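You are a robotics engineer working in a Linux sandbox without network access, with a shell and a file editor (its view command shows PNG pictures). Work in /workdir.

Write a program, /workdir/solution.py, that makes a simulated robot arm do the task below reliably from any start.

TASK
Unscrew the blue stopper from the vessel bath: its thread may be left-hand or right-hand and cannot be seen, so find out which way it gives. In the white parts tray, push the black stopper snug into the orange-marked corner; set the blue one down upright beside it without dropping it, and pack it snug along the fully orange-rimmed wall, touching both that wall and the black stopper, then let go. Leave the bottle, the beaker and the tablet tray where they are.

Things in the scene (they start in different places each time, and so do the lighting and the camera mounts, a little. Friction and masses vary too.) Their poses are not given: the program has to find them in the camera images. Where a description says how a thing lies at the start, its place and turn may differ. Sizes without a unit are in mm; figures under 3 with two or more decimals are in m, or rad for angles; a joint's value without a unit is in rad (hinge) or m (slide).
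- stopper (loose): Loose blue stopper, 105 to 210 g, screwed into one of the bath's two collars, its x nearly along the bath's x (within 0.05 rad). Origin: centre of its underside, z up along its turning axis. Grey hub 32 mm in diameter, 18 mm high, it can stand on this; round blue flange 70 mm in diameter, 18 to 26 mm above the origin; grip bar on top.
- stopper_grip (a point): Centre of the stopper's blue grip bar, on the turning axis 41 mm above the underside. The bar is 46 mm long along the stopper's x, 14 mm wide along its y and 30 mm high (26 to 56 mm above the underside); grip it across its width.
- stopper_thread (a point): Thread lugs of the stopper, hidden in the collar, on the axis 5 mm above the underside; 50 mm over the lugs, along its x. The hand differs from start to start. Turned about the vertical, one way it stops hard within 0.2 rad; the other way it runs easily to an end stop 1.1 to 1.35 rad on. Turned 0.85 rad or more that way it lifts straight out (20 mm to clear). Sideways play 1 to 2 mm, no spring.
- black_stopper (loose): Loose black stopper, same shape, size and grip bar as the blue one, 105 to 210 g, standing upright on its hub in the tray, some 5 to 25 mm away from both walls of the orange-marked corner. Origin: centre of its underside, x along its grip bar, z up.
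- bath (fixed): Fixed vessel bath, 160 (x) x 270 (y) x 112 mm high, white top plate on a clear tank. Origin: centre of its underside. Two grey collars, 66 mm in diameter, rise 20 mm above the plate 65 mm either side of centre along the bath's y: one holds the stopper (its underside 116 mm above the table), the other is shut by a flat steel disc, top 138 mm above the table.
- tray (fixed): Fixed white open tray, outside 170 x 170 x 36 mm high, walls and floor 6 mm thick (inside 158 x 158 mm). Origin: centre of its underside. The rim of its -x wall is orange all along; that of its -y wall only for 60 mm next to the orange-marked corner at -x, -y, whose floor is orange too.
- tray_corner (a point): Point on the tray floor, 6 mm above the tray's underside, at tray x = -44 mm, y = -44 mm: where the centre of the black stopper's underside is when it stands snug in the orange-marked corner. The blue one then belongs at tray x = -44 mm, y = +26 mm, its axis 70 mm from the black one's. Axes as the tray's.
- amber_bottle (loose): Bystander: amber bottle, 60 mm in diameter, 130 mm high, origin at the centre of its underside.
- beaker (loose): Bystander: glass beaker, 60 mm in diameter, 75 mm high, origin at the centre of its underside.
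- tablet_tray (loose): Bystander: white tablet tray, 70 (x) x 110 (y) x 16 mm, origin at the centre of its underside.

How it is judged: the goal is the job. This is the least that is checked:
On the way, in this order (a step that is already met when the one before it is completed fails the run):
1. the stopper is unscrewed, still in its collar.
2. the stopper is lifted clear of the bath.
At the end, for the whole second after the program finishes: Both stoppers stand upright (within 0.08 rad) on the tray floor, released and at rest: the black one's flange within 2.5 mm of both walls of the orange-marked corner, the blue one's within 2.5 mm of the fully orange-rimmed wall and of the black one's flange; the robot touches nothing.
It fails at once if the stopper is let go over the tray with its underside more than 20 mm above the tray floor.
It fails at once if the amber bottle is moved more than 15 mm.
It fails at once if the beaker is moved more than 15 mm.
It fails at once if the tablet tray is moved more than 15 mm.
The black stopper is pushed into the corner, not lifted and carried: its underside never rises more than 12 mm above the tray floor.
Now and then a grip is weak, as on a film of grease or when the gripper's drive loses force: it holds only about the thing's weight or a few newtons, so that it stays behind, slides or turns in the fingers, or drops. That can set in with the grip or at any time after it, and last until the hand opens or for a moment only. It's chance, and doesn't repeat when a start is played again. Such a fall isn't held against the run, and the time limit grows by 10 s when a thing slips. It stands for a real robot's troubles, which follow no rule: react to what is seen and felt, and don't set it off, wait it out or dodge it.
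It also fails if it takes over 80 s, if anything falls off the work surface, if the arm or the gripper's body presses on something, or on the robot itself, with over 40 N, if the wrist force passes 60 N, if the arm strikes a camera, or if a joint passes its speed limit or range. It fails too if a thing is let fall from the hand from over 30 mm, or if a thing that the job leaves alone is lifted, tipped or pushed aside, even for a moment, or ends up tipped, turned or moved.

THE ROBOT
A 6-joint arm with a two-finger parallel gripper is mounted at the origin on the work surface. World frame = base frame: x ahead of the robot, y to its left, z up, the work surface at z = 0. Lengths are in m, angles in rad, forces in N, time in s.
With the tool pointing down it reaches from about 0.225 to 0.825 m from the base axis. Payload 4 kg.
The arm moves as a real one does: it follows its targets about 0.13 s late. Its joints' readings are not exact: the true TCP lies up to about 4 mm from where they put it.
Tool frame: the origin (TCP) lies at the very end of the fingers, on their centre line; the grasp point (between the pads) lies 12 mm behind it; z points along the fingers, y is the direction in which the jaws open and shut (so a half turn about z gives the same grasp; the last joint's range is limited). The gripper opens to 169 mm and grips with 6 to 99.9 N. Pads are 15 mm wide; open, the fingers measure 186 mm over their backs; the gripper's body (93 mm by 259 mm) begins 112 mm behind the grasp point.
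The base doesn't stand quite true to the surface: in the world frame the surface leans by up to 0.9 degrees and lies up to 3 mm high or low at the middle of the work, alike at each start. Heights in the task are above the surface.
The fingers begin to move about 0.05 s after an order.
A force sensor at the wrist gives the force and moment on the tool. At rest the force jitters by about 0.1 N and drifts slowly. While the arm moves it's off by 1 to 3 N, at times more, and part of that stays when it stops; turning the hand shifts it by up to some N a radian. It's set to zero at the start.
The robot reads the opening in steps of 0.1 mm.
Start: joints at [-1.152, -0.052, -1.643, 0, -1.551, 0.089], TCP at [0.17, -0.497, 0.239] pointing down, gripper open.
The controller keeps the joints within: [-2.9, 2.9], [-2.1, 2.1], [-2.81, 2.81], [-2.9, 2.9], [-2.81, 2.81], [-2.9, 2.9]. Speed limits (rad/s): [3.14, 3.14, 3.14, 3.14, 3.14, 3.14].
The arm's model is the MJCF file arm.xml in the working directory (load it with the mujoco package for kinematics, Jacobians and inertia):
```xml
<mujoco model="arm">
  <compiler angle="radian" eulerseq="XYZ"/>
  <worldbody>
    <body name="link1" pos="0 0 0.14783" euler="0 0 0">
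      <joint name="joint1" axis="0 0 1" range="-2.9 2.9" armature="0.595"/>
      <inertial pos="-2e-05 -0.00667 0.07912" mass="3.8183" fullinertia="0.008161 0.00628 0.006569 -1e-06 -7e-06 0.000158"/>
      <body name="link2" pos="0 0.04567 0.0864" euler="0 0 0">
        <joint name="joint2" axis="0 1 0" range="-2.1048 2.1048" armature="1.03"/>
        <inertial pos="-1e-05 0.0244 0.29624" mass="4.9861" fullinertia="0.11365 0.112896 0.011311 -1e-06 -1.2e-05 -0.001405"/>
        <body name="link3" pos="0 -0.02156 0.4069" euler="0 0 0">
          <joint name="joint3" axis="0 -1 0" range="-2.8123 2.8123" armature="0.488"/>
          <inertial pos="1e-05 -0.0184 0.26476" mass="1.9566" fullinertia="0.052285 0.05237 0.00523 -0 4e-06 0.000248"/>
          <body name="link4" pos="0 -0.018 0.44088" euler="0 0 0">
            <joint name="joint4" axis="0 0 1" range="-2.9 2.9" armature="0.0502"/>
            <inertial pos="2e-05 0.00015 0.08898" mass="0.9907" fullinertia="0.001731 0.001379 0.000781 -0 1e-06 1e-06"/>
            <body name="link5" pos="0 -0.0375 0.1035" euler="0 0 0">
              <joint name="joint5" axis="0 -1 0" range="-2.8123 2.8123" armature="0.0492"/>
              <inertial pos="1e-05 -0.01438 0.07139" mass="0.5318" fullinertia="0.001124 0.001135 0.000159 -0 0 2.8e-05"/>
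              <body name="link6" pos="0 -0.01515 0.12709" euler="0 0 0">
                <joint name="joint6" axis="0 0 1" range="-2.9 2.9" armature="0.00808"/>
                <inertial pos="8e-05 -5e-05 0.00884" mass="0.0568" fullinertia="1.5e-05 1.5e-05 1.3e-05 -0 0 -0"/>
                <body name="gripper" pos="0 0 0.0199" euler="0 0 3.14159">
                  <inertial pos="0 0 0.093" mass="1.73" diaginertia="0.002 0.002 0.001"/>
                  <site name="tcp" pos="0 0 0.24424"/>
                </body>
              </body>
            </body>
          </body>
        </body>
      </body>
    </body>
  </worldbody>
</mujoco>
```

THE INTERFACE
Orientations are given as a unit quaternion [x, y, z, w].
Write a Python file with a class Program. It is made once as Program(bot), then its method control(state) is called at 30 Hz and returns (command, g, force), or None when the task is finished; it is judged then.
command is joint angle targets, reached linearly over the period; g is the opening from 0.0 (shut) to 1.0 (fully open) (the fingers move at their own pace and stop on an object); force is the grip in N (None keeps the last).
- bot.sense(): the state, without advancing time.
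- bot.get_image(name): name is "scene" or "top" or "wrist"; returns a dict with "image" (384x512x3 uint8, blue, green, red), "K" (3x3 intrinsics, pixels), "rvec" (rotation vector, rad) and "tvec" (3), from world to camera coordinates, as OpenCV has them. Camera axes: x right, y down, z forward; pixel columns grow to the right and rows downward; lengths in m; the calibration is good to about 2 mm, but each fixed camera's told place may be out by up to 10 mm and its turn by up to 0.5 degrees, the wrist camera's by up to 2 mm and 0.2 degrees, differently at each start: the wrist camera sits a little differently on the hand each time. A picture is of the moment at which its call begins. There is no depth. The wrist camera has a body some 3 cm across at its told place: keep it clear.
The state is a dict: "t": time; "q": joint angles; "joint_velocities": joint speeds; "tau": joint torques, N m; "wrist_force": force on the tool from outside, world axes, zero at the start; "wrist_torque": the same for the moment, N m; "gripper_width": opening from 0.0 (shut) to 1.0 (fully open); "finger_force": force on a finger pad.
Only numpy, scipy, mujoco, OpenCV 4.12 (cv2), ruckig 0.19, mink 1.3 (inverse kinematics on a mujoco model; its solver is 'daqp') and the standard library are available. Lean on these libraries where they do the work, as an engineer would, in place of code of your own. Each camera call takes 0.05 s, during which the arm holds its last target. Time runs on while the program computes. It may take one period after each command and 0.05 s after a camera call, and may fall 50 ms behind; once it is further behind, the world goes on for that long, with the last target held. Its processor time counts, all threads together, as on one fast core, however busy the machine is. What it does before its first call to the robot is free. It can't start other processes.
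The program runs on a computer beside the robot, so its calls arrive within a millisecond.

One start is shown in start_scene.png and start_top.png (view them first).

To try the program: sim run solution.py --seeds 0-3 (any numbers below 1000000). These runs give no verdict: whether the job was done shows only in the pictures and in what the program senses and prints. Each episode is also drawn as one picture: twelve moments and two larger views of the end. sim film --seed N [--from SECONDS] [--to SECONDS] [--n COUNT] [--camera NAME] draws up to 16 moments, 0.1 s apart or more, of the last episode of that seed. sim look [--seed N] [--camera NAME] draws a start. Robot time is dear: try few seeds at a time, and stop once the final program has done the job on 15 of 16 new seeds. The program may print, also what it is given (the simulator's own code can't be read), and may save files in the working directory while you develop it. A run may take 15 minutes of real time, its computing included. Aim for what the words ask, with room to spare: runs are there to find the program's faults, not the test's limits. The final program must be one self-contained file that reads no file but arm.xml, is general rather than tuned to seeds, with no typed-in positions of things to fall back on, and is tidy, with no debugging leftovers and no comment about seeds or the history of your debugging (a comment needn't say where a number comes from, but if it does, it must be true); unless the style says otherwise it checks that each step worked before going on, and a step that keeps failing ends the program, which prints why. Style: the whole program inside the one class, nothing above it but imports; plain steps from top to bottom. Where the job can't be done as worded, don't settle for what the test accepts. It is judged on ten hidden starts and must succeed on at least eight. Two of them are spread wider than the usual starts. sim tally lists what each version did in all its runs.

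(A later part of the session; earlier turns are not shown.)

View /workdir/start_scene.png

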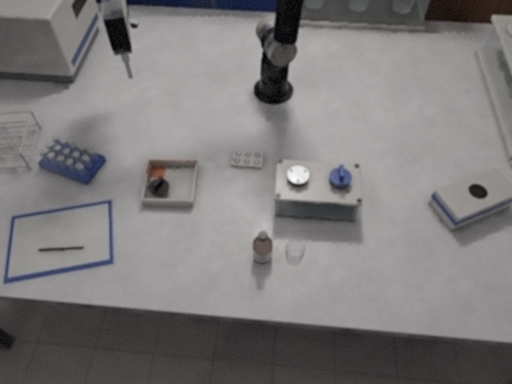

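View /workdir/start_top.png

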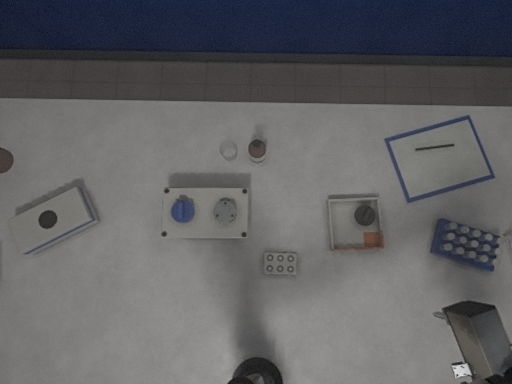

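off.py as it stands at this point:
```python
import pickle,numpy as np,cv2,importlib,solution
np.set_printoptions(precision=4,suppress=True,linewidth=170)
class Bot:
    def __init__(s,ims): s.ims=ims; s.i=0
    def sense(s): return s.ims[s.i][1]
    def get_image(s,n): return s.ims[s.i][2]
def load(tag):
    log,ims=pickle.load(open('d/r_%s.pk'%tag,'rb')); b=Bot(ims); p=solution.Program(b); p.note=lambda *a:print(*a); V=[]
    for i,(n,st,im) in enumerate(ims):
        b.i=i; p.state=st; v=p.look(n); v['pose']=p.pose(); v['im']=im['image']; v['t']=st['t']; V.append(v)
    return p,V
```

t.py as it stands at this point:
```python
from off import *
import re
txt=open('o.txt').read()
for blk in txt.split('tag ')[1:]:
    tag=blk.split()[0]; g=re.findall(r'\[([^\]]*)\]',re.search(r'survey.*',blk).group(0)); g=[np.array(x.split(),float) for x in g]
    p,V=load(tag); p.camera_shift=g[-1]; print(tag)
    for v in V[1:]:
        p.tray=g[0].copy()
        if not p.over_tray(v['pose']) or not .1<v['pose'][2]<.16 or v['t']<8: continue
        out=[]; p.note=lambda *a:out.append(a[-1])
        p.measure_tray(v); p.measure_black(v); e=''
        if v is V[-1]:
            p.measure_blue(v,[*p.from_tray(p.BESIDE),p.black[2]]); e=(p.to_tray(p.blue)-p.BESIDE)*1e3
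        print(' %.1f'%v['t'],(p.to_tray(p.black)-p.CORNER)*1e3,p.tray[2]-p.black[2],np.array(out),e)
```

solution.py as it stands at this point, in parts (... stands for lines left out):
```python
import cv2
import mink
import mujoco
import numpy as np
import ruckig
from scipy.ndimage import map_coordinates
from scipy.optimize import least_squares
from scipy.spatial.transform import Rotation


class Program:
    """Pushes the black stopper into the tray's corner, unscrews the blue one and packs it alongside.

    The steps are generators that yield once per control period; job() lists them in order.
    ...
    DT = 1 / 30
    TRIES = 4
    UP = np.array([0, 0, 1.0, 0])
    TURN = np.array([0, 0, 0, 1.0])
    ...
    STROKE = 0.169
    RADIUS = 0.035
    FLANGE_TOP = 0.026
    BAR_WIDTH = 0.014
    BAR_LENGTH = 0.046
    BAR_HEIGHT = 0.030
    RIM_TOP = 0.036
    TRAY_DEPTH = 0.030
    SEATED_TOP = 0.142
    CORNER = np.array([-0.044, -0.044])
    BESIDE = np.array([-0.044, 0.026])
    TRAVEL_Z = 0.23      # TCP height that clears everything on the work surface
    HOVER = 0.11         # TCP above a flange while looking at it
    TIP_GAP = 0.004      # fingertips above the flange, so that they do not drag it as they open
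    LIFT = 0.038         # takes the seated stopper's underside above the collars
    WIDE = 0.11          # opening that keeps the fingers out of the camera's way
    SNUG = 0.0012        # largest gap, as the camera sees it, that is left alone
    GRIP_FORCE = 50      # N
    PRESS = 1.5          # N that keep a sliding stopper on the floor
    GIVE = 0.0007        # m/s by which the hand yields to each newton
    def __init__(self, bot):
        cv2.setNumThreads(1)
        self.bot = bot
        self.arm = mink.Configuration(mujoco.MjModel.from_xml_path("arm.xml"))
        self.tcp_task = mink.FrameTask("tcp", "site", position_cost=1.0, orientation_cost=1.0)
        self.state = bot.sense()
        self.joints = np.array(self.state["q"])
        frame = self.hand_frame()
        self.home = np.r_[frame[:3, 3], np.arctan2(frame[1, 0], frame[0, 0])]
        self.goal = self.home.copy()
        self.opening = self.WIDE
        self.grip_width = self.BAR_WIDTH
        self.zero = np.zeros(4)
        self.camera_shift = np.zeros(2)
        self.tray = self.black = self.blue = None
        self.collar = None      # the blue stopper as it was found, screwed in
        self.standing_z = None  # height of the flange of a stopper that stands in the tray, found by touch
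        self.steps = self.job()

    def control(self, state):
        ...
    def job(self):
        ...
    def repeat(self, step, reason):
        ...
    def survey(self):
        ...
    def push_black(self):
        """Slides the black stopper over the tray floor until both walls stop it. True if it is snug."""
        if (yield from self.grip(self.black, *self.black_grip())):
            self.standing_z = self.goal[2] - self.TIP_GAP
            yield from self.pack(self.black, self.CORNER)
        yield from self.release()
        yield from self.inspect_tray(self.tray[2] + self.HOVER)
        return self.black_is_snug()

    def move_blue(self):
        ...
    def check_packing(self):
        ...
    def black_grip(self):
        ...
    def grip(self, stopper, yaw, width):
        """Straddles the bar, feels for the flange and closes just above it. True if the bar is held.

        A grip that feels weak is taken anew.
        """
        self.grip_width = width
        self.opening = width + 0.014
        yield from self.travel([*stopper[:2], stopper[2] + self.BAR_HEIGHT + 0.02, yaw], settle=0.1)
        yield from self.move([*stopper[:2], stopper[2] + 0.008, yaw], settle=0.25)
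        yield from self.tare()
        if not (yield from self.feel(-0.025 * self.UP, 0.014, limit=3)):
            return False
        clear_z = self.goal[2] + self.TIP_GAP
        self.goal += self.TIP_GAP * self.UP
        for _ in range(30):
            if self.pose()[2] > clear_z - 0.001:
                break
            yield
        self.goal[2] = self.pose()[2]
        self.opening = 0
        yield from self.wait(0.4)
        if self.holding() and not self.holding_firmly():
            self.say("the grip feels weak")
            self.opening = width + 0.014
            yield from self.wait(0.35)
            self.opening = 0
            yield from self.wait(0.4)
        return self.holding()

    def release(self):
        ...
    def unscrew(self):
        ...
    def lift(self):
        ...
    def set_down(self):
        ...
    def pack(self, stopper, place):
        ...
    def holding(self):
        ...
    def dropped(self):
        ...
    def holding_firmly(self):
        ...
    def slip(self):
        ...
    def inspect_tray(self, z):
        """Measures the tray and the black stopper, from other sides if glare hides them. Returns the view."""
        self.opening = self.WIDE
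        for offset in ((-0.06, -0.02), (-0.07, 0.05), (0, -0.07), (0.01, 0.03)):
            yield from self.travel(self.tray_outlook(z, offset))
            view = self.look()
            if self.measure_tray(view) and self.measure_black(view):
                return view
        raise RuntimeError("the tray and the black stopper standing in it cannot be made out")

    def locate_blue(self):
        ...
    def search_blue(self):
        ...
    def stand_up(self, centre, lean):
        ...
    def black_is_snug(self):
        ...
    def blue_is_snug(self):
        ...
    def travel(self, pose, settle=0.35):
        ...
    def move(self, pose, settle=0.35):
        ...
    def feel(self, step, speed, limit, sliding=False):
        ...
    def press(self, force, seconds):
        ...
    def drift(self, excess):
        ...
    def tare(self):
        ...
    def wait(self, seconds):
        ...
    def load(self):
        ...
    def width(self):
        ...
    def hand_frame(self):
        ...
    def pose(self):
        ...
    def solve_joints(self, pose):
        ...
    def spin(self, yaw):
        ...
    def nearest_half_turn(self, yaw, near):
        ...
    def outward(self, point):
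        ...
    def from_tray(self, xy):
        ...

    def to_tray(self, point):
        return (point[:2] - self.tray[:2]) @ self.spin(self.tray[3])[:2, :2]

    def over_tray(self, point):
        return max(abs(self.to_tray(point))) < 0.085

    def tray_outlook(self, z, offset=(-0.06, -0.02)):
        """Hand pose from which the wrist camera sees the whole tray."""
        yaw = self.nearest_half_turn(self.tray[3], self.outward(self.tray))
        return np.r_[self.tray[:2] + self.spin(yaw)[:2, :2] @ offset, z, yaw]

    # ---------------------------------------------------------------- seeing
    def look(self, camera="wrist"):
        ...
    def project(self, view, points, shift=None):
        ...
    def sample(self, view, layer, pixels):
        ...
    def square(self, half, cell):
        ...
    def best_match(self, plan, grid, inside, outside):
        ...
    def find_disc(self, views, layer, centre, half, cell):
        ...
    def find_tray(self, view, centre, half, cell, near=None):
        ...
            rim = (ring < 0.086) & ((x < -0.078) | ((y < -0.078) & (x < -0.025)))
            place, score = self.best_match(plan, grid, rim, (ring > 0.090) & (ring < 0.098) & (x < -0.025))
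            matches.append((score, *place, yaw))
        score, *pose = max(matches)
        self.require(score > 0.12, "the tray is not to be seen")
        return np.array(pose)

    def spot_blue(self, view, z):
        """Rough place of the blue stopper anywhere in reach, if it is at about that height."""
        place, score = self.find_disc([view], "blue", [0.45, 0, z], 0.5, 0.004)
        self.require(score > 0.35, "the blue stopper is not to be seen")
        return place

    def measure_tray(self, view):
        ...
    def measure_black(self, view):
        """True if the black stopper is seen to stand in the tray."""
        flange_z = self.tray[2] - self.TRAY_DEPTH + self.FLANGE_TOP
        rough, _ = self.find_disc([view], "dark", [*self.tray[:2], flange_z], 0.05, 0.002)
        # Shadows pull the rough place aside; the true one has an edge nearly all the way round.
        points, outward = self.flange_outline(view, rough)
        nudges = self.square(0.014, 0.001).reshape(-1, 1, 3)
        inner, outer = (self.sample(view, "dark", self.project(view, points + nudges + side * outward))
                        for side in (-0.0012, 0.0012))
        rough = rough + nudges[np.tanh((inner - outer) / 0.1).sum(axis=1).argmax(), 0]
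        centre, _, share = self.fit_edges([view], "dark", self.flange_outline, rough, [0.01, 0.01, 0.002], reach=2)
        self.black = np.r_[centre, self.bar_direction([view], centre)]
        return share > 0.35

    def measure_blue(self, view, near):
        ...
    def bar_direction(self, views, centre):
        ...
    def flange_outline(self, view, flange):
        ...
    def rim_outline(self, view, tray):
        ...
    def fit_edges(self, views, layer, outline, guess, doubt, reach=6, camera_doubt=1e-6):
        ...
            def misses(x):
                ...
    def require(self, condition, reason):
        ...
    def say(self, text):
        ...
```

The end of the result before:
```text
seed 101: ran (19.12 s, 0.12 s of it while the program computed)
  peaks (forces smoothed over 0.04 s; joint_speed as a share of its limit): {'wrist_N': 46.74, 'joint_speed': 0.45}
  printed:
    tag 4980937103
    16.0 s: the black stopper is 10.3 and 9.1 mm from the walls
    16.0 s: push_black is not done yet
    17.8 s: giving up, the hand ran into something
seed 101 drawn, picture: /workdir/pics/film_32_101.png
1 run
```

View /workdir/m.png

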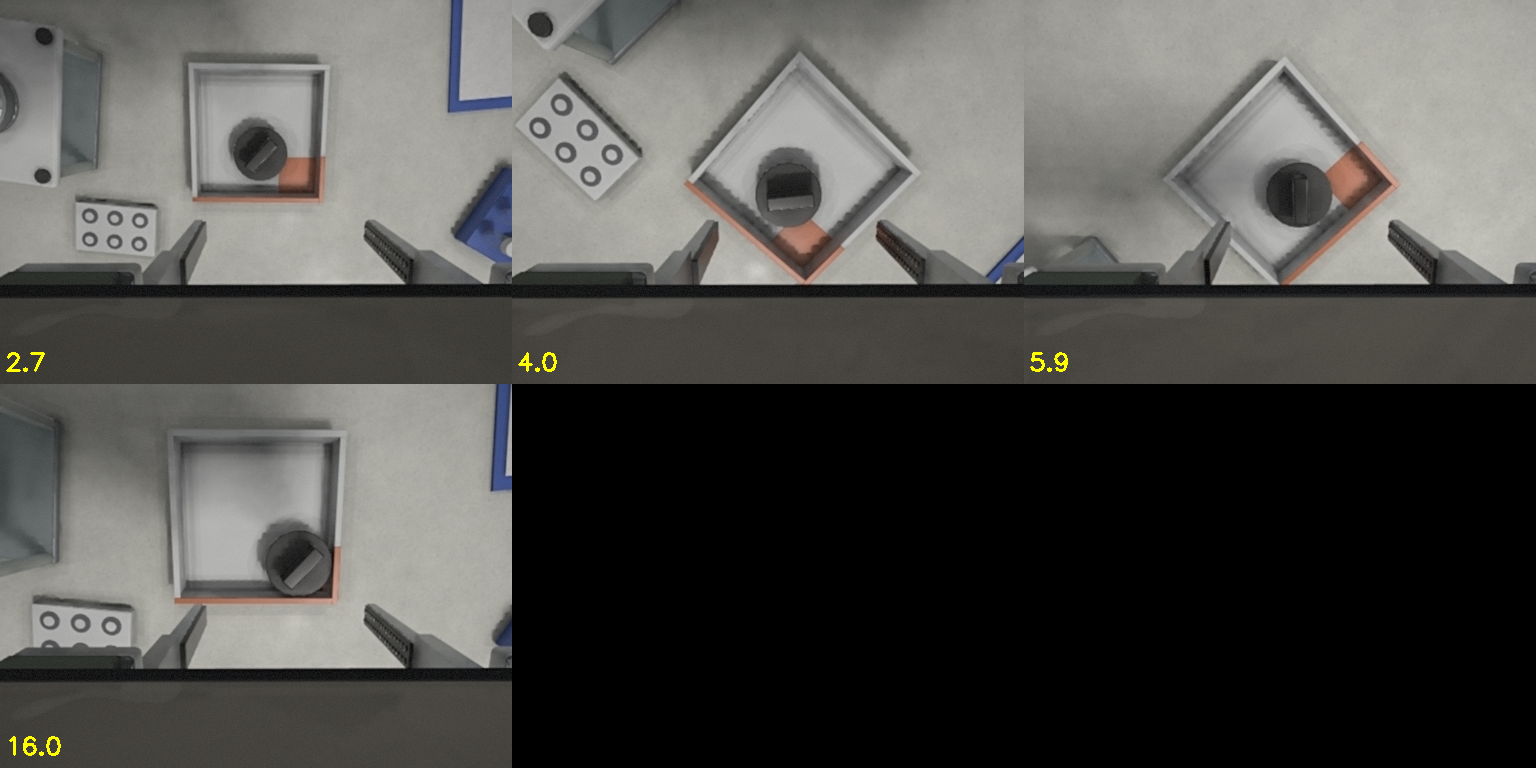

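```bash
cd /workdir; cat > t.py <<'E'
from off import *
import glob,time
def ring(p,view):
    z=p.tray[2]-.004; cell=.001
    turn=p.spin(p.tray[3]).T
    grid=p.square(0.046+0.038,cell)@turn+[*p.tray[:2],z]
    plan=p.sample(view,'shade',p.project(view,grid))
    plan=cv2.GaussianBlur(plan,(0,0),.7)
    gx,gy=np.gradient(plan); g=gx+1j*gy
    out=[]
    for g0 in (.01,.02,.04):
        f=g**2/(abs(g)**2+g0**2)
        x,y,_=np.moveaxis(p.square(.038,cell),-1,0); r=x+1j*y
        k=np.exp(-((abs(r)-.035)/.0012)**2/2)*np.exp(2j*np.angle(r)); k/=abs(k).sum()
        from scipy.signal import correlate
        sc=correlate(f,k,'valid').real
        i=np.unravel_index(sc.argmax(),sc.shape); h=len(k)//2; c=grid[i[0]+h,i[1]+h]; b=sc[i]
        sc[max(i[0]-5,0):i[0]+6,max(i[1]-5,0):i[1]+6]=-1
        out+= [b,sc.max()]
    return c,np.array(out)
for f in sorted(glob.glob('d/r_*'))[1:]:
    tag=f[4:-3]; p,V=load(tag); p.note=lambda *a:0
    p.tray=p.find_tray(V[0],[.45,0,.036],.45,.004); p.tray=p.find_tray(V[1],p.tray[:3],.04,.002,p.tray[3]); p.measure_tray(V[1])
    print(tag)
    for v in V[2:]:
        if not p.over_tray(v['pose']) or not .1<v['pose'][2] or .16<v['pose'][2]<.2 or v['mount'].any()==0 or 2.9<v['t']<6.5: continue
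        p.measure_tray(v); p.measure_black(v); c,o=ring(p,v)
        print('  %.1f'%v['t'],((p.to_tray(c)-p.CORNER)*1e3).round(1),((c-p.black[:3])[:2]*1e3).round(1),o.round(2))
E
python t.py
```

```text
4423457127
  16.0 [-1. -0.] [-0.1  0.4] [0.58 0.52 0.57 0.47 0.54 0.38]
  40.1 [ 0. 71.] [-10.4  70.1] [0.56 0.53 0.54 0.51 0.48 0.48]
4423457203
4423458349
  15.2 [-0. -0.] [0.2 0.1] [0.86 0.5  0.84 0.4  0.8  0.3 ]
  35.0 [-0.  0.] [0.2 0.2] [0.71 0.67 0.69 0.64 0.64 0.57]
  43.2 [ 0. -0.] [0.1 0.2] [0.7  0.66 0.68 0.63 0.64 0.57]
  51.3 [-0.  0.] [0.2 0.2] [0.74 0.68 0.72 0.66 0.67 0.59]
  59.7 [0. 0.] [0.1 0.1] [0.72 0.65 0.71 0.62 0.66 0.55]
4423517548
  13.7 [-0.  4.] [-0.2  0.2] [0.7  0.47 0.68 0.39 0.64 0.31]
  21.9 [-0.  3.] [-0.3 -0.3] [0.68 0.48 0.66 0.41 0.62 0.33]
  30.4 [0. 1.] [0.2 0.7] [0.72 0.5  0.7  0.43 0.66 0.35]
  49.5 [ 0. -1.] [0.4 0.3] [0.61 0.5  0.59 0.47 0.55 0.42]
4529617393
  14.0 [ 0. -0.] [0.3 0.8] [0.71 0.55 0.7  0.48 0.66 0.39]
  33.3 [ 0. -1.] [ 0.2 -0.1] [0.59 0.51 0.58 0.49 0.53 0.43]
4529636996
  15.5 [0. 0.] [0.1 0.3] [0.84 0.49 0.83 0.4  0.78 0.31]
  35.6 [0. 0.] [-0.1  0.2] [0.72 0.67 0.7  0.64 0.66 0.57]
4529820725
  14.7 [ 0. -0.] [0.7 0.7] [0.51 0.46 0.49 0.4  0.44 0.31]
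  34.7 [ 0. -0.] [0.7 0.6] [0.54 0.53 0.51 0.46 0.45 0.38]
4530077914
  14.7 [-0. -0.] [0.8 0.6] [0.55 0.44 0.53 0.36 0.47 0.26]
  33.9 [-0. 70.] [20.9 68. ] [0.49 0.45 0.46 0.43 0.4  0.38]
4590450776
  15.0 [-0.  0.] [1.  0.5] [0.53 0.44 0.51 0.36 0.46 0.25]
  62.7 [ 0. 70.] [21.1 68.1] [0.47 0.42 0.44 0.4  0.39 0.37]
4693613068
  2.6 [57. 17.] [-0.  -0.1] [0.93 0.58 0.89 0.43 0.81 0.32]
  16.6 [0. 0.] [0.5 0.5] [0.64 0.52 0.62 0.47 0.58 0.39]
  36.7 [-0. 70.] [-0.1 70.3] [0.56 0.55 0.54 0.53 0.49 0.49]
4693626478
  2.7 [60.  8.] [ 0.2 -0.3] [0.74 0.52 0.7  0.46 0.64 0.39]
  16.7 [ 0. -1.] [ 0.4 -0.3] [0.75 0.49 0.73 0.41 0.66 0.32]
  37.4 [ 0. -1.] [0.5 0.2] [0.6  0.58 0.57 0.56 0.5  0.49]
4693633685
  2.5 [59. 57.] [-0.1  0.5] [0.92 0.61 0.89 0.53 0.81 0.37]
  17.4 [ 0. -1.] [ 0.3 -0.5] [0.62 0.48 0.6  0.51 0.56 0.44]
  37.8 [ 0. 70.] [18.7 68.7] [0.69 0.5  0.66 0.49 0.58 0.47]
4693640219
  2.5 [25. 50.] [ 0.3 -0. ] [0.84 0.58 0.79 0.51 0.72 0.39]
  17.1 [ 0. -1.] [ 1.  -0.3] [0.54 0.47 0.52 0.43 0.48 0.36]
  37.3 [-0. 70.] [ 6.6 70.3] [0.55 0.5  0.52 0.48 0.46 0.44]
4724052794
  2.7 [56. 20.] [-0.2 -0.3] [0.92 0.52 0.87 0.43 0.77 0.32]
  16.8 [0. 0.] [0.1 0.1] [0.65 0.52 0.62 0.45 0.55 0.35]
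  35.9 [ 0. 70.] [-7.2 69.7] [0.68 0.58 0.63 0.55 0.53 0.49]
4724230846
  2.5 [42. 37.] [0.3 0.1] [0.9  0.57 0.86 0.51 0.76 0.41]
  16.0 [-0.  0.] [0.4 0.4] [0.66 0.54 0.62 0.48 0.54 0.38]
  35.5 [-0. 70.] [-10.7  69.5] [0.69 0.57 0.64 0.54 0.53 0.48]
4802008169
  2.7 [56. 20.] [-0.3 -0.4] [0.92 0.52 0.87 0.46 0.77 0.33]
  16.8 [-0. -1.] [ 0.  -0.9] [0.67 0.54 0.64 0.47 0.56 0.37]
  38.2 [ 1. -1.] [-50.9 -83.3] [0.72 0.59 0.68 0.52 0.6  0.44]
  46.0 [ 1. -1.] [ 1.  -0.6] [0.74 0.61 0.71 0.55 0.63 0.44]
  61.4 [-0. 70.] [-7.2 70.2] [0.68 0.59 0.63 0.56 0.52 0.5 ]
4802126839
  2.7 [57. 17.] [ 0.1 -0. ] [0.92 0.52 0.89 0.43 0.81 0.32]
  16.7 [ 0. -0.] [0.3 0.5] [0.63 0.48 0.61 0.48 0.57 0.4 ]
  38.8 [-0. -1.] [ 0.8 -0.4] [0.64 0.64 0.59 0.59 0.53 0.49]
  53.0 [-0.  0.] [0.7 0.1] [0.58 0.57 0.56 0.55 0.51 0.5 ]
4980937103
  2.7 [22. 42.] [0.6 0.8] [0.88 0.64 0.84 0.58 0.75 0.47]
  16.0 [-0.  1.] [ -8.4 -10.1] [0.7  0.58 0.67 0.48 0.61 0.37]
```

```bash
cd /workdir; cat > ed.py <<'E'
s=open('solution.py').read()
def R(a,b,n=1):
    global s
    assert s.count(a)==n,(s.count(a),a); s=s.replace(a,b)
a=s.index('        flange_z = self.tray[2] - self.TRAY_DEPTH'); b=s.index('        centre, _, share = self.fit_edges([view], "dark", self.flange_outline, rough')
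s=s[:a]+'''        rough = self.find_black(view)
'''+s[b:]
R('''    def spot_blue(''','''    def find_black(self, view):
        """Rough place of the black flange in the tray: a dark disc, not blue, with an edge all the way round.

        Its shadow is dark and round too, so the edge counts by its direction and not by its strength.
        """
        flange_z = self.tray[2] - self.TRAY_DEPTH + self.FLANGE_TOP
        grid = self.square(0.084, 0.001) @ self.spin(self.tray[3]).T + [*self.tray[:2], flange_z]
        shade, dark, blue = (self.sample(view, layer, self.project(view, grid)) for layer in ("shade", "dark", "blue"))
        slope_x, slope_y = np.gradient(cv2.GaussianBlur(shade, (0, 0), 0.7))
        slope = slope_x + 1j * slope_y
        direction = slope ** 2 / (abs(slope) ** 2 + 0.03 ** 2)  # squared, as either side may be the brighter
        spoke = self.square(0.038, 0.001) @ [1, 1j, 0]
        ring = np.exp(-((abs(spoke) - self.RADIUS) / 0.0012) ** 2 / 2 + 2j * np.angle(spoke))
        disc = abs(spoke) < 0.033
        score = (correlate(direction, ring / abs(ring).sum(), "valid").real
                 + correlate(0.7 * dark - blue, disc / disc.sum(), "valid"))
        row, column = np.unravel_index(score.argmax(), score.shape)
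        return grid[row + len(ring) // 2, column + len(ring) // 2]

    def spot_blue(''')
R('''from scipy.spatial''','''from scipy.signal import correlate
from scipy.spatial''')
R('''        yield from self.travel([*stopper[:2], stopper[2] + self.BAR_HEIGHT + 0.02, yaw], settle=0.1)
        yield from self.move([*stopper[:2], stopper[2] + 0.008, yaw], settle=0.25)
        yield from self.tare()
        if not (yield from self.feel(-0.025 * self.UP, 0.014, limit=3)):
            return False
''','''        yield from self.travel([*stopper[:2], stopper[2] + self.BAR_HEIGHT + 0.012, yaw])
        yield from self.tare()
        blocked = yield from self.feel(-0.036 * self.UP, 0.04, limit=5)
        if blocked and self.goal[2] > stopper[2] + 0.02:
            self.say("a finger has met the top of the bar")
            return False
        if not (yield from self.feel(-0.025 * self.UP, 0.014, limit=3)):
            return False
''')
R('''        for offset in ((-0.06, -0.02), (-0.07, 0.05), (0, -0.07), (0.01, 0.03)):
            yield from self.travel(self.tray_outlook(z, offset))
''','''        for _ in range(len(self.outlooks)):
            yield from self.travel(self.tray_outlook(z))
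''')
R('''                return view
        raise''','''                return view
            self.outlooks.rotate(-1)
        raise''')
R("def tray_outlook(self, z, offset=(-0.06, -0.02)):","def tray_outlook(self, z):")
R("@ offset, z","@ self.outlooks[0], z")
R('''        self.tray = self.black =''','''        # Places of the hand, from the tray's centre, for looking into it; the first is the one in use.
        self.outlooks = deque([(-0.06, -0.02), (-0.07, 0.05), (-0.02, -0.07), (-0.01, 0.03)])
        self.tray = self.black =''')
R("import cv2\n","from collections import deque\n\nimport cv2\n")
R('''            yield from self.pack(self.black, self.CORNER)
''','''            yield from self.pack(self.black, self.CORNER)
        else:
            self.outlooks.rotate(-1)
''')
open('solution.py','w').write(s)
E
python ed.py; cat > t.py <<'E'
from off import *
import glob,time,solution
cor=solution.correlate; S=[]
def c2(*a): r=cor(*a); S.append(r); return r
solution.correlate=c2
for f in sorted(glob.glob('d/r_*'))[1:]:
    tag=f[4:-3]; p,V=load(tag)
    p.tray=p.find_tray(V[0],[.45,0,.036],.45,.004); p.tray=p.find_tray(V[1],p.tray[:3],.04,.002,p.tray[3]); p.measure_tray(V[1])
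    print(tag,end=' ')
    for v in V[1:]:
        if not p.over_tray(v['pose']) or not .1<v['pose'][2] or .16<v['pose'][2]<.2 or v['mount'].any()==0 or 2.9<v['t']<6.5: continue
        p.measure_tray(v); t=time.time(); ok=p.measure_black(v); t=time.time()-t
        sc=S[-2].real+S[-1]; i=np.unravel_index(sc.argmax(),sc.shape); b=sc[i]; sc[max(i[0]-5,0):i[0]+6,max(i[1]-5,0):i[1]+6]=-9
        print('|%.0fs'%v['t'],((p.to_tray(p.black)-p.CORNER)*1e3).round(1),'%.2f'%(b-sc.max()),'' if ok else 'BAD',end='')
    print()
print(t)
E
python t.py
```

```text
4423457127 |2s [40.4 69.3] 0.51 |16s [-1.  -0.4] 0.14 |40s [-0.8  0.1] 0.20 
4423457203 |2s [15.5 38.3] 0.24 
4423458349 |2s [36.3 64.8] 0.50 |15s [-0.2 -0.2] 0.52 |35s [-0.1 -0.2] 0.44 |43s [-0.1 -0.2] 0.41 |51s [-0.1 -0.3] 0.44 |60s [-0.1 -0.1] 0.47 
4423517548 |2s [23.8 22.6] 0.49 |14s [0.2 3.7] 0.33 |22s [0.3 3.3] 0.30 |30s [-0.3  0.3] 0.32 |49s [-0.4 -1.3] 0.26 
4529617393 |2s [23.8 22.6] 0.49 |14s [-0.3 -0.7] 0.27 |33s [-0.2 -0.9] 0.27 
4529636996 |2s [36.3 64.7] 0.46 |16s [-0.  -0.3] 0.50 |36s [ 0.1 -0.1] 0.45 
4529820725 |2s [15.5 38.3] 0.24 |15s [-0.6 -0.6] 0.12 |35s [-0.7 -0.6] 0.16 
4530077914 |2s [20.  42.6] 0.45 |15s [-0.5 -0.8] 0.21 |34s [-0.4 -1.1] 0.10 
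4590450776 |2s [20.  42.6] 0.45 |15s [-0.8 -0.8] 0.19 |63s [-0.7 -1.3] 0.05 
4693613068 |2s [57. 17.] 0.50 |3s [57.1 17.1] 0.52 |17s [-0.5 -0.5] 0.19 |37s [-0.8 -0.3] 0.19 
4693626478 |2s [60.1  8.3] 0.26 |3s [59.9  8.3] 0.26 |17s [-0.3 -0.7] 0.35 |37s [-0.5 -1.1] 0.27 
4693633685 |2s [59.2 56.5] 0.49 |3s [59.2 56.6] 0.45 |17s [-0.4 -0.6] 0.14 |38s [-0.5 -1.2] 0.13 
4693640219 |2s [24.9 50.3] 0.36 |2s [25.2 50.7] 0.40 |17s [-0.9 -0.7] 0.14 |37s [-0.4 -0.6] 0.18 
4724052794 |2s [56.3 20.4] 0.46 |3s [56.2 20.3] 0.47 |17s [-0.1 -0.1] 0.21 |36s [-0.  -0.1] 0.19 
4724230846 |2s [41.7 37.2] 0.33 |2s [41.7 37. ] 0.37 |16s [-0.4 -0.4] 0.17 |36s [-0.3 -0.4] 0.14 
4802008169 |2s [56.3 20.4] 0.45 |3s [56.4 20.3] 0.45 |17s [ 0.1 -0.1] 0.19 |38s [-0.2 -0.5] 0.27 |46s [ 0.1 -0.3] 0.28 |61s [-0.  -0.6] 0.21 
4802126839 |2s [57.  16.9] 0.50 |3s [57. 17.] 0.52 |17s [-0.3 -0.5] 0.17 |39s [-0.6 -0.6] 0.16 |53s [-0.7 -0.1] 0.21 
4980937103 |2s [21.2 41.4] 0.32 |3s [21.3 41.4] 0.30 |16s [-0.8 -0.7] 0.22 
0.05363798141479492
```

```bash
cd /workdir; for w in 0.2 0.4 0.7; do sed -i -E "s/correlate\(0\.[0-9] \* dark/correlate($w * dark/" solution.py; echo $w $(python t.py | grep -oP '\] \K[0-9.]+' | sort -n | head -8); done; sed -i -E "s/correlate\(0\.[0-9] \* dark/correlate(0.4 * dark/" solution.py; python t.py | tail -12
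```

```text
0.2 0.06 0.09 0.10 0.11 0.12 0.13 0.14 0.14
0.4 0.06 0.09 0.10 0.12 0.12 0.13 0.14 0.14
0.7 0.05 0.10 0.12 0.13 0.14 0.14 0.14 0.14
4530077914 |2s [20.  42.6] 0.43 |15s [-0.5 -0.8] 0.21 |34s [-0.4 -1.1] 0.10 
4590450776 |2s [20.  42.6] 0.43 |15s [-0.8 -0.8] 0.19 |63s [-0.7 -1.3] 0.06 
4693613068 |2s [57. 17.] 0.49 |3s [57.1 17.1] 0.50 |17s [-0.5 -0.5] 0.18 |37s [-0.8 -0.3] 0.18 
4693626478 |2s [60.1  8.3] 0.26 |3s [59.9  8.3] 0.25 |17s [-0.3 -0.7] 0.34 |37s [-0.5 -1.1] 0.26 
4693633685 |2s [59.2 56.5] 0.48 |3s [59.2 56.6] 0.44 |17s [-0.4 -0.6] 0.09 |38s [-0.5 -1.2] 0.13 
4693640219 |2s [24.9 50.3] 0.33 |2s [25.2 50.7] 0.37 |17s [-0.9 -0.7] 0.12 |37s [-0.4 -0.6] 0.18 
4724052794 |2s [56.3 20.4] 0.44 |3s [56.2 20.3] 0.46 |17s [-0.1 -0.1] 0.20 |36s [-0.  -0.1] 0.19 
4724230846 |2s [41.7 37.2] 0.32 |2s [41.7 37. ] 0.36 |16s [-0.4 -0.4] 0.16 |36s [-0.3 -0.4] 0.14 
4802008169 |2s [56.3 20.4] 0.44 |3s [56.4 20.3] 0.44 |17s [ 0.1 -0.1] 0.19 |38s [-0.2 -0.5] 0.27 |46s [ 0.1 -0.3] 0.27 |61s [-0.  -0.6] 0.21 
4802126839 |2s [57.  16.9] 0.49 |3s [57. 17.] 0.51 |17s [-0.3 -0.5] 0.16 |39s [-0.6 -0.6] 0.16 |53s [-0.7 -0.1] 0.21 
4980937103 |2s [21.2 41.4] 0.31 |3s [21.3 41.4] 0.29 |16s [-0.8 -0.7] 0.21 
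0.034265756607055664
```

```bash
cd /workdir; sim run solution.py --seeds 101,200-203 | grep -v drawn
```

```text
seed 101: ran (47.98 s, 0.18 s of it while the program computed)
  peaks (forces smoothed over 0.04 s; joint_speed as a share of its limit): {'wrist_N': 10.91, 'joint_speed': 0.7}
  printed:
    16.3 s: the black stopper is -0.7 and -0.7 mm from the walls
    37.3 s: the black stopper is -0.7 and -0.7 mm from the walls
    37.3 s: the blue stopper is 2.5 mm from the wall, -0.1 from the black
    45.6 s: check_packing is not done yet
    46.6 s: the black stopper is -0.7 and -0.7 mm from the walls
    46.6 s: the blue stopper is 0.1 mm from the wall, -0.1 from the black
    46.6 s: done, both stoppers are packed
seed 200: ran (38.84 s, 0.12 s of it while the program computed)
  peaks (forces smoothed over 0.04 s; joint_speed as a share of its limit): {'wrist_N': 9.51, 'joint_speed': 0.45}
  printed:
    9.4 s: the grip feels weak
    17.3 s: the black stopper is -1.0 and -0.8 mm from the walls
    37.5 s: the black stopper is -0.7 and -0.7 mm from the walls
    37.5 s: the blue stopper is 0.2 mm from the wall, -0.2 from the black
    37.5 s: done, both stoppers are packed
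seed 201: ran (37.95 s, 0.13 s of it while the program computed)
  peaks (forces smoothed over 0.04 s; joint_speed as a share of its limit): {'wrist_N': 8.2, 'joint_speed': 0.64}
  printed:
    17.1 s: the black stopper is -0.6 and -0.7 mm from the walls
    36.6 s: the black stopper is -0.7 and -1.1 mm from the walls
    36.6 s: the blue stopper is 0.1 mm from the wall, -0.2 from the black
    36.6 s: done, both stoppers are packed
seed 202: ran (36.78 s)
  peaks (forces smoothed over 0.04 s; joint_speed as a share of its limit): {'wrist_N': 8.38, 'joint_speed': 0.45}
  printed:
    16.1 s: the black stopper is -0.3 and -0.4 mm from the walls
    35.4 s: the black stopper is -0.8 and 0.1 mm from the walls
    35.4 s: the blue stopper is -0.0 mm from the wall, -0.1 from the black
    35.4 s: done, both stoppers are packed
seed 203: ran (38.12 s)
  peaks (forces smoothed over 0.04 s; joint_speed as a share of its limit): {'wrist_N': 6.89, 'joint_speed': 0.65}
  printed:
    16.7 s: the black stopper is -0.9 and -0.5 mm from the walls
    36.8 s: the black stopper is -0.9 and -0.8 mm from the walls
    36.8 s: the blue stopper is 0.1 mm from the wall, -0.2 from the black
    36.8 s: done, both stoppers are packed
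5 run
```

```bash
cd /workdir; sim run solution.py --seeds 204-209 | grep -v drawn; sim run solution.py --seeds 210-215 | grep -v drawn
```

```text
seed 204: ran (39.33 s, 0.12 s of it while the program computed)
  peaks (forces smoothed over 0.04 s; joint_speed as a share of its limit): {'wrist_N': 8.69, 'joint_speed': 0.66}
  printed:
    18.1 s: the black stopper is -0.1 and -0.2 mm from the walls
    38.0 s: the black stopper is -0.1 and -0.2 mm from the walls
    38.0 s: the blue stopper is 0.0 mm from the wall, -0.0 from the black
    38.0 s: done, both stoppers are packed
seed 205: ran (38.63 s, 0.08 s of it while the program computed)
  peaks (forces smoothed over 0.04 s; joint_speed as a share of its limit): {'wrist_N': 10.33, 'joint_speed': 0.64}
  printed:
    16.4 s: the black stopper is -0.6 and -0.5 mm from the walls
    22.6 s: the grip feels weak
    37.3 s: the black stopper is -0.6 and -0.8 mm from the walls
    37.3 s: the blue stopper is 0.1 mm from the wall, -0.0 from the black
    37.3 s: done, both stoppers are packed
seed 206: ran (38.05 s, 0.1 s of it while the program computed)
  peaks (forces smoothed over 0.04 s; joint_speed as a share of its limit): {'wrist_N': 8.13, 'joint_speed': 0.45}
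  printed:
    9.5 s: the grip feels weak
    17.8 s: the black stopper is -0.8 and -0.8 mm from the walls
    36.7 s: the black stopper is -1.1 and -0.8 mm from the walls
    36.7 s: the blue stopper is -0.2 mm from the wall, -0.2 from the black
    36.7 s: done, both stoppers are packed
seed 207: ran (38.5 s, 0.15 s of it while the program computed)
  peaks (forces smoothed over 0.04 s; joint_speed as a share of its limit): {'wrist_N': 8.12, 'joint_speed': 0.54}
  printed:
    16.0 s: the black stopper is 0.0 and -0.3 mm from the walls
    37.0 s: the black stopper is -0.2 and -0.4 mm from the walls
    37.0 s: the blue stopper is -0.0 mm from the wall, 0.0 from the black
    37.0 s: done, both stoppers are packed
seed 208: ran (37.02 s, 0.07 s of it while the program computed)
  peaks (forces smoothed over 0.04 s; joint_speed as a share of its limit): {'wrist_N': 8.62, 'joint_speed': 0.46}
  printed:
    16.6 s: the black stopper is -0.7 and -0.7 mm from the walls
    35.6 s: the black stopper is -0.8 and -1.0 mm from the walls
    35.6 s: the blue stopper is 0.2 mm from the wall, -0.1 from the black
    35.6 s: done, both stoppers are packed
seed 209: ran (39.59 s, 0.11 s of it while the program computed)
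  peaks (forces smoothed over 0.04 s; joint_speed as a share of its limit): {'wrist_N': 8.87, 'joint_speed': 0.67}
  printed:
    17.2 s: the black stopper is 0.1 and -0.3 mm from the walls
    38.2 s: the black stopper is 0.1 and -0.4 mm from the walls
    38.2 s: the blue stopper is 0.0 mm from the wall, -0.0 from the black
    38.2 s: done, both stoppers are packed
6 run
seed 210: ran (46.65 s, 0.05 s of it while the program computed)
  peaks (forces smoothed over 0.04 s; joint_speed as a share of its limit): {'wrist_N': 8.2, 'joint_speed': 0.48}
  printed:
    17.1 s: the black stopper is -0.2 and -0.3 mm from the walls
    23.1 s: the grip feels weak
    29.2 s: move_blue is not done yet
    33.2 s: the grip feels weak
    45.3 s: the black stopper is -0.5 and -0.4 mm from the walls
    45.3 s: the blue stopper is 0.3 mm from the wall, -0.2 from the black
    45.3 s: done, both stoppers are packed
seed 211: ran (37.48 s, 0.1 s of it while the program computed)
  peaks (forces smoothed over 0.04 s; joint_speed as a share of its limit): {'wrist_N': 10.49, 'joint_speed': 0.48}
  printed:
    16.4 s: the black stopper is -0.8 and -0.7 mm from the walls
    36.1 s: the black stopper is -0.7 and -0.7 mm from the walls
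    36.1 s: the blue stopper is -0.0 mm from the wall, -0.2 from the black
    36.1 s: done, both stoppers are packed
seed 212: ran (36.62 s, 0.13 s of it while the program computed)
  peaks (forces smoothed over 0.04 s; joint_speed as a share of its limit): {'wrist_N': 8.45, 'joint_speed': 0.45}
  printed:
    16.1 s: the black stopper is -0.3 and -1.0 mm from the walls
    35.3 s: the black stopper is -0.2 and -1.2 mm from the walls
    35.3 s: the blue stopper is -0.0 mm from the wall, 0.0 from the black
    35.3 s: done, both stoppers are packed
seed 213: ran (38.73 s, 0.18 s of it while the program computed)
  peaks (forces smoothed over 0.04 s; joint_speed as a share of its limit): {'wrist_N': 7.79, 'joint_speed': 0.55}
  printed:
    17.7 s: the black stopper is -0.2 and -0.3 mm from the walls
    37.4 s: the black stopper is -0.3 and -0.4 mm from the walls
    37.4 s: the blue stopper is 0.0 mm from the wall, -0.0 from the black
    37.4 s: done, both stoppers are packed
seed 214: ran (36.45 s)
  peaks (forces smoothed over 0.04 s; joint_speed as a share of its limit): {'wrist_N': 11.04, 'joint_speed': 0.71}
  printed:
    15.3 s: the black stopper is -0.5 and -0.9 mm from the walls
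    35.1 s: the black stopper is -0.4 and -1.0 mm from the walls
    35.1 s: the blue stopper is -0.1 mm from the wall, -0.1 from the black
    35.1 s: done, both stoppers are packed
seed 215: ran (39.03 s, 0.05 s of it while the program computed)
  peaks (forces smoothed over 0.04 s; joint_speed as a share of its limit): {'wrist_N': 7.26, 'joint_speed': 0.45}
  printed:
    9.2 s: the grip feels weak
    17.4 s: the black stopper is -0.0 and -0.4 mm from the walls
    23.7 s: the grip feels weak
    37.7 s: the black stopper is -0.6 and -0.4 mm from the walls
    37.7 s: the blue stopper is 0.1 mm from the wall, -0.2 from the black
    37.7 s: done, both stoppers are packed
6 run
```

```bash
cd /workdir; python - <<'E'
import cv2,glob,numpy as np
W=[];T=[]
for s in range(200,216):
    im=cv2.imread(sorted(glob.glob(f'pics/film_*_{s}.png'))[-1])
    W.append(cv2.resize(im[815:955,180:420],None,fx=1.6,fy=1.6,interpolation=cv2.INTER_CUBIC))
    T.append(np.hstack([im[60:210,70:262],im[510:660,970:1162]]))
g=lambda L:np.vstack([np.hstack(L[i:i+4]) for i in range(0,16,4)])
cv2.imwrite('m.png',np.vstack([g(W),g(T)]))
E
sim tally solution.py; grep -n "note\|seed" solution.py; awk 'length>120' solution.py
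```

View /workdir/m.png

```text
version 1, probe0.py: 1 runs, on seeds 0; peak wrist force 0 N, highest fall 0 mm, largest shift of a thing to be left alone 0 mm
version 2, probe1.py: 4 runs, on seeds 3-6; peak wrist force 3 N, highest fall 0 mm, largest shift of a thing to be left alone 0 mm
version 3, dev.py: 1 runs, on seeds 3; peak wrist force 7 N, highest fall 0 mm, largest shift of a thing to be left alone 0 mm
version 4, dev.py: 4 runs, on seeds 4-7; peak wrist force 13 N, highest fall 0 mm, largest shift of a thing to be left alone 0 mm
version 5, dev.py: 4 runs, on seeds 4-5,7-8; peak wrist force 12 N, highest fall 0 mm, largest shift of a thing to be left alone 0 mm
version 6, dev.py: 1 runs, on seeds 8; peak wrist force 10 N, highest fall 0 mm, largest shift of a thing to be left alone 0 mm
version 7, dev.py: 6 runs, on seeds 10-15; peak wrist force 11 N, highest fall 0 mm, largest shift of a thing to be left alone 0 mm
version 8, dev.py: 2 runs, on seeds 10,14; peak wrist force 6 N, highest fall 2 mm, largest shift of a thing to be left alone 0 mm
version 9, solution.py: 8 runs, on seeds 100-107; peak wrist force 47 N, highest fall 0 mm, largest shift of a thing to be left alone 0 mm
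version 10, dev.py: 1 runs, on seeds 101; peak wrist force 47 N, highest fall 0 mm, largest shift of a thing to be left alone 0 mm
version 11, solution.py as it stands: 17 runs, on seeds 101,200-215; peak wrist force 11 N, highest fall 0 mm, largest shift of a thing to be left alone 0 mm
```

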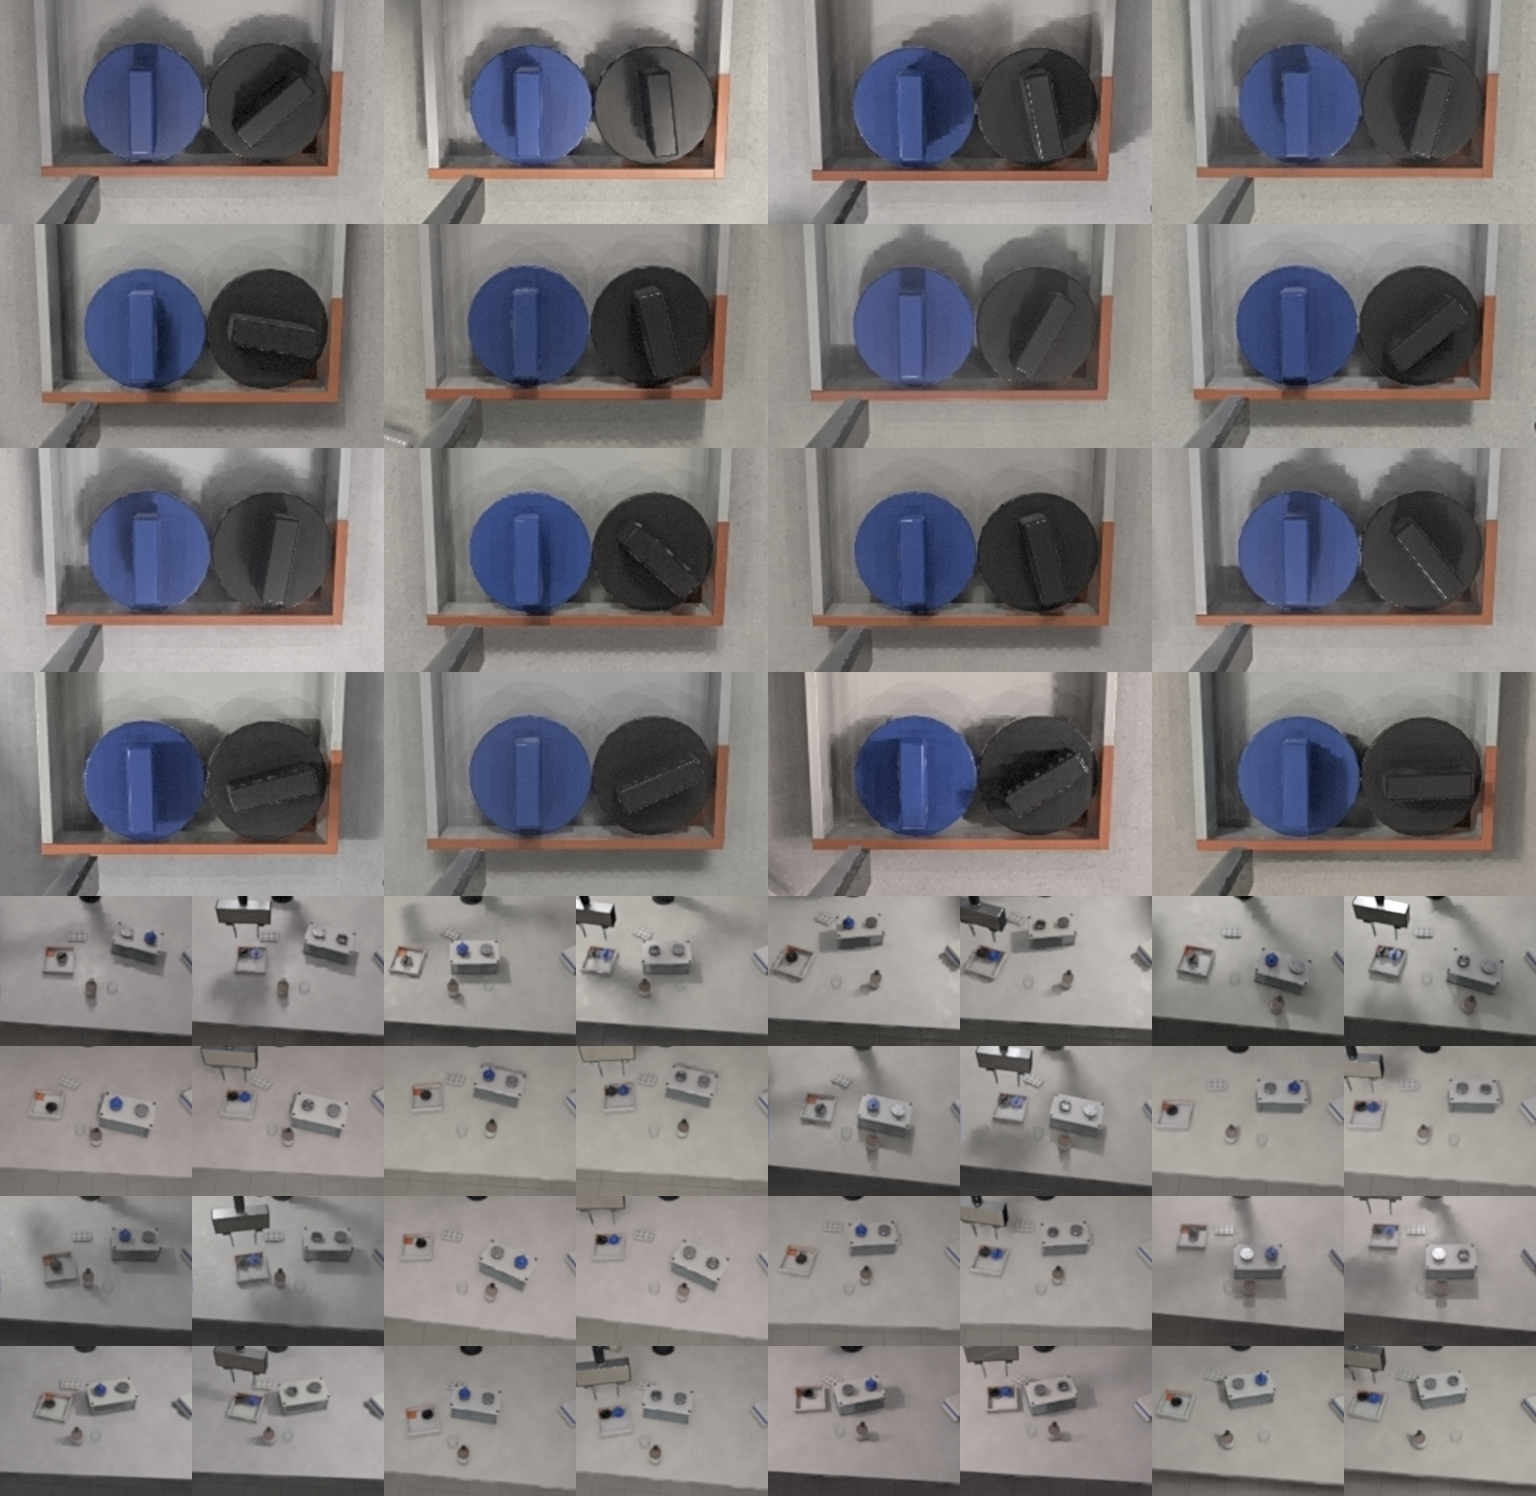

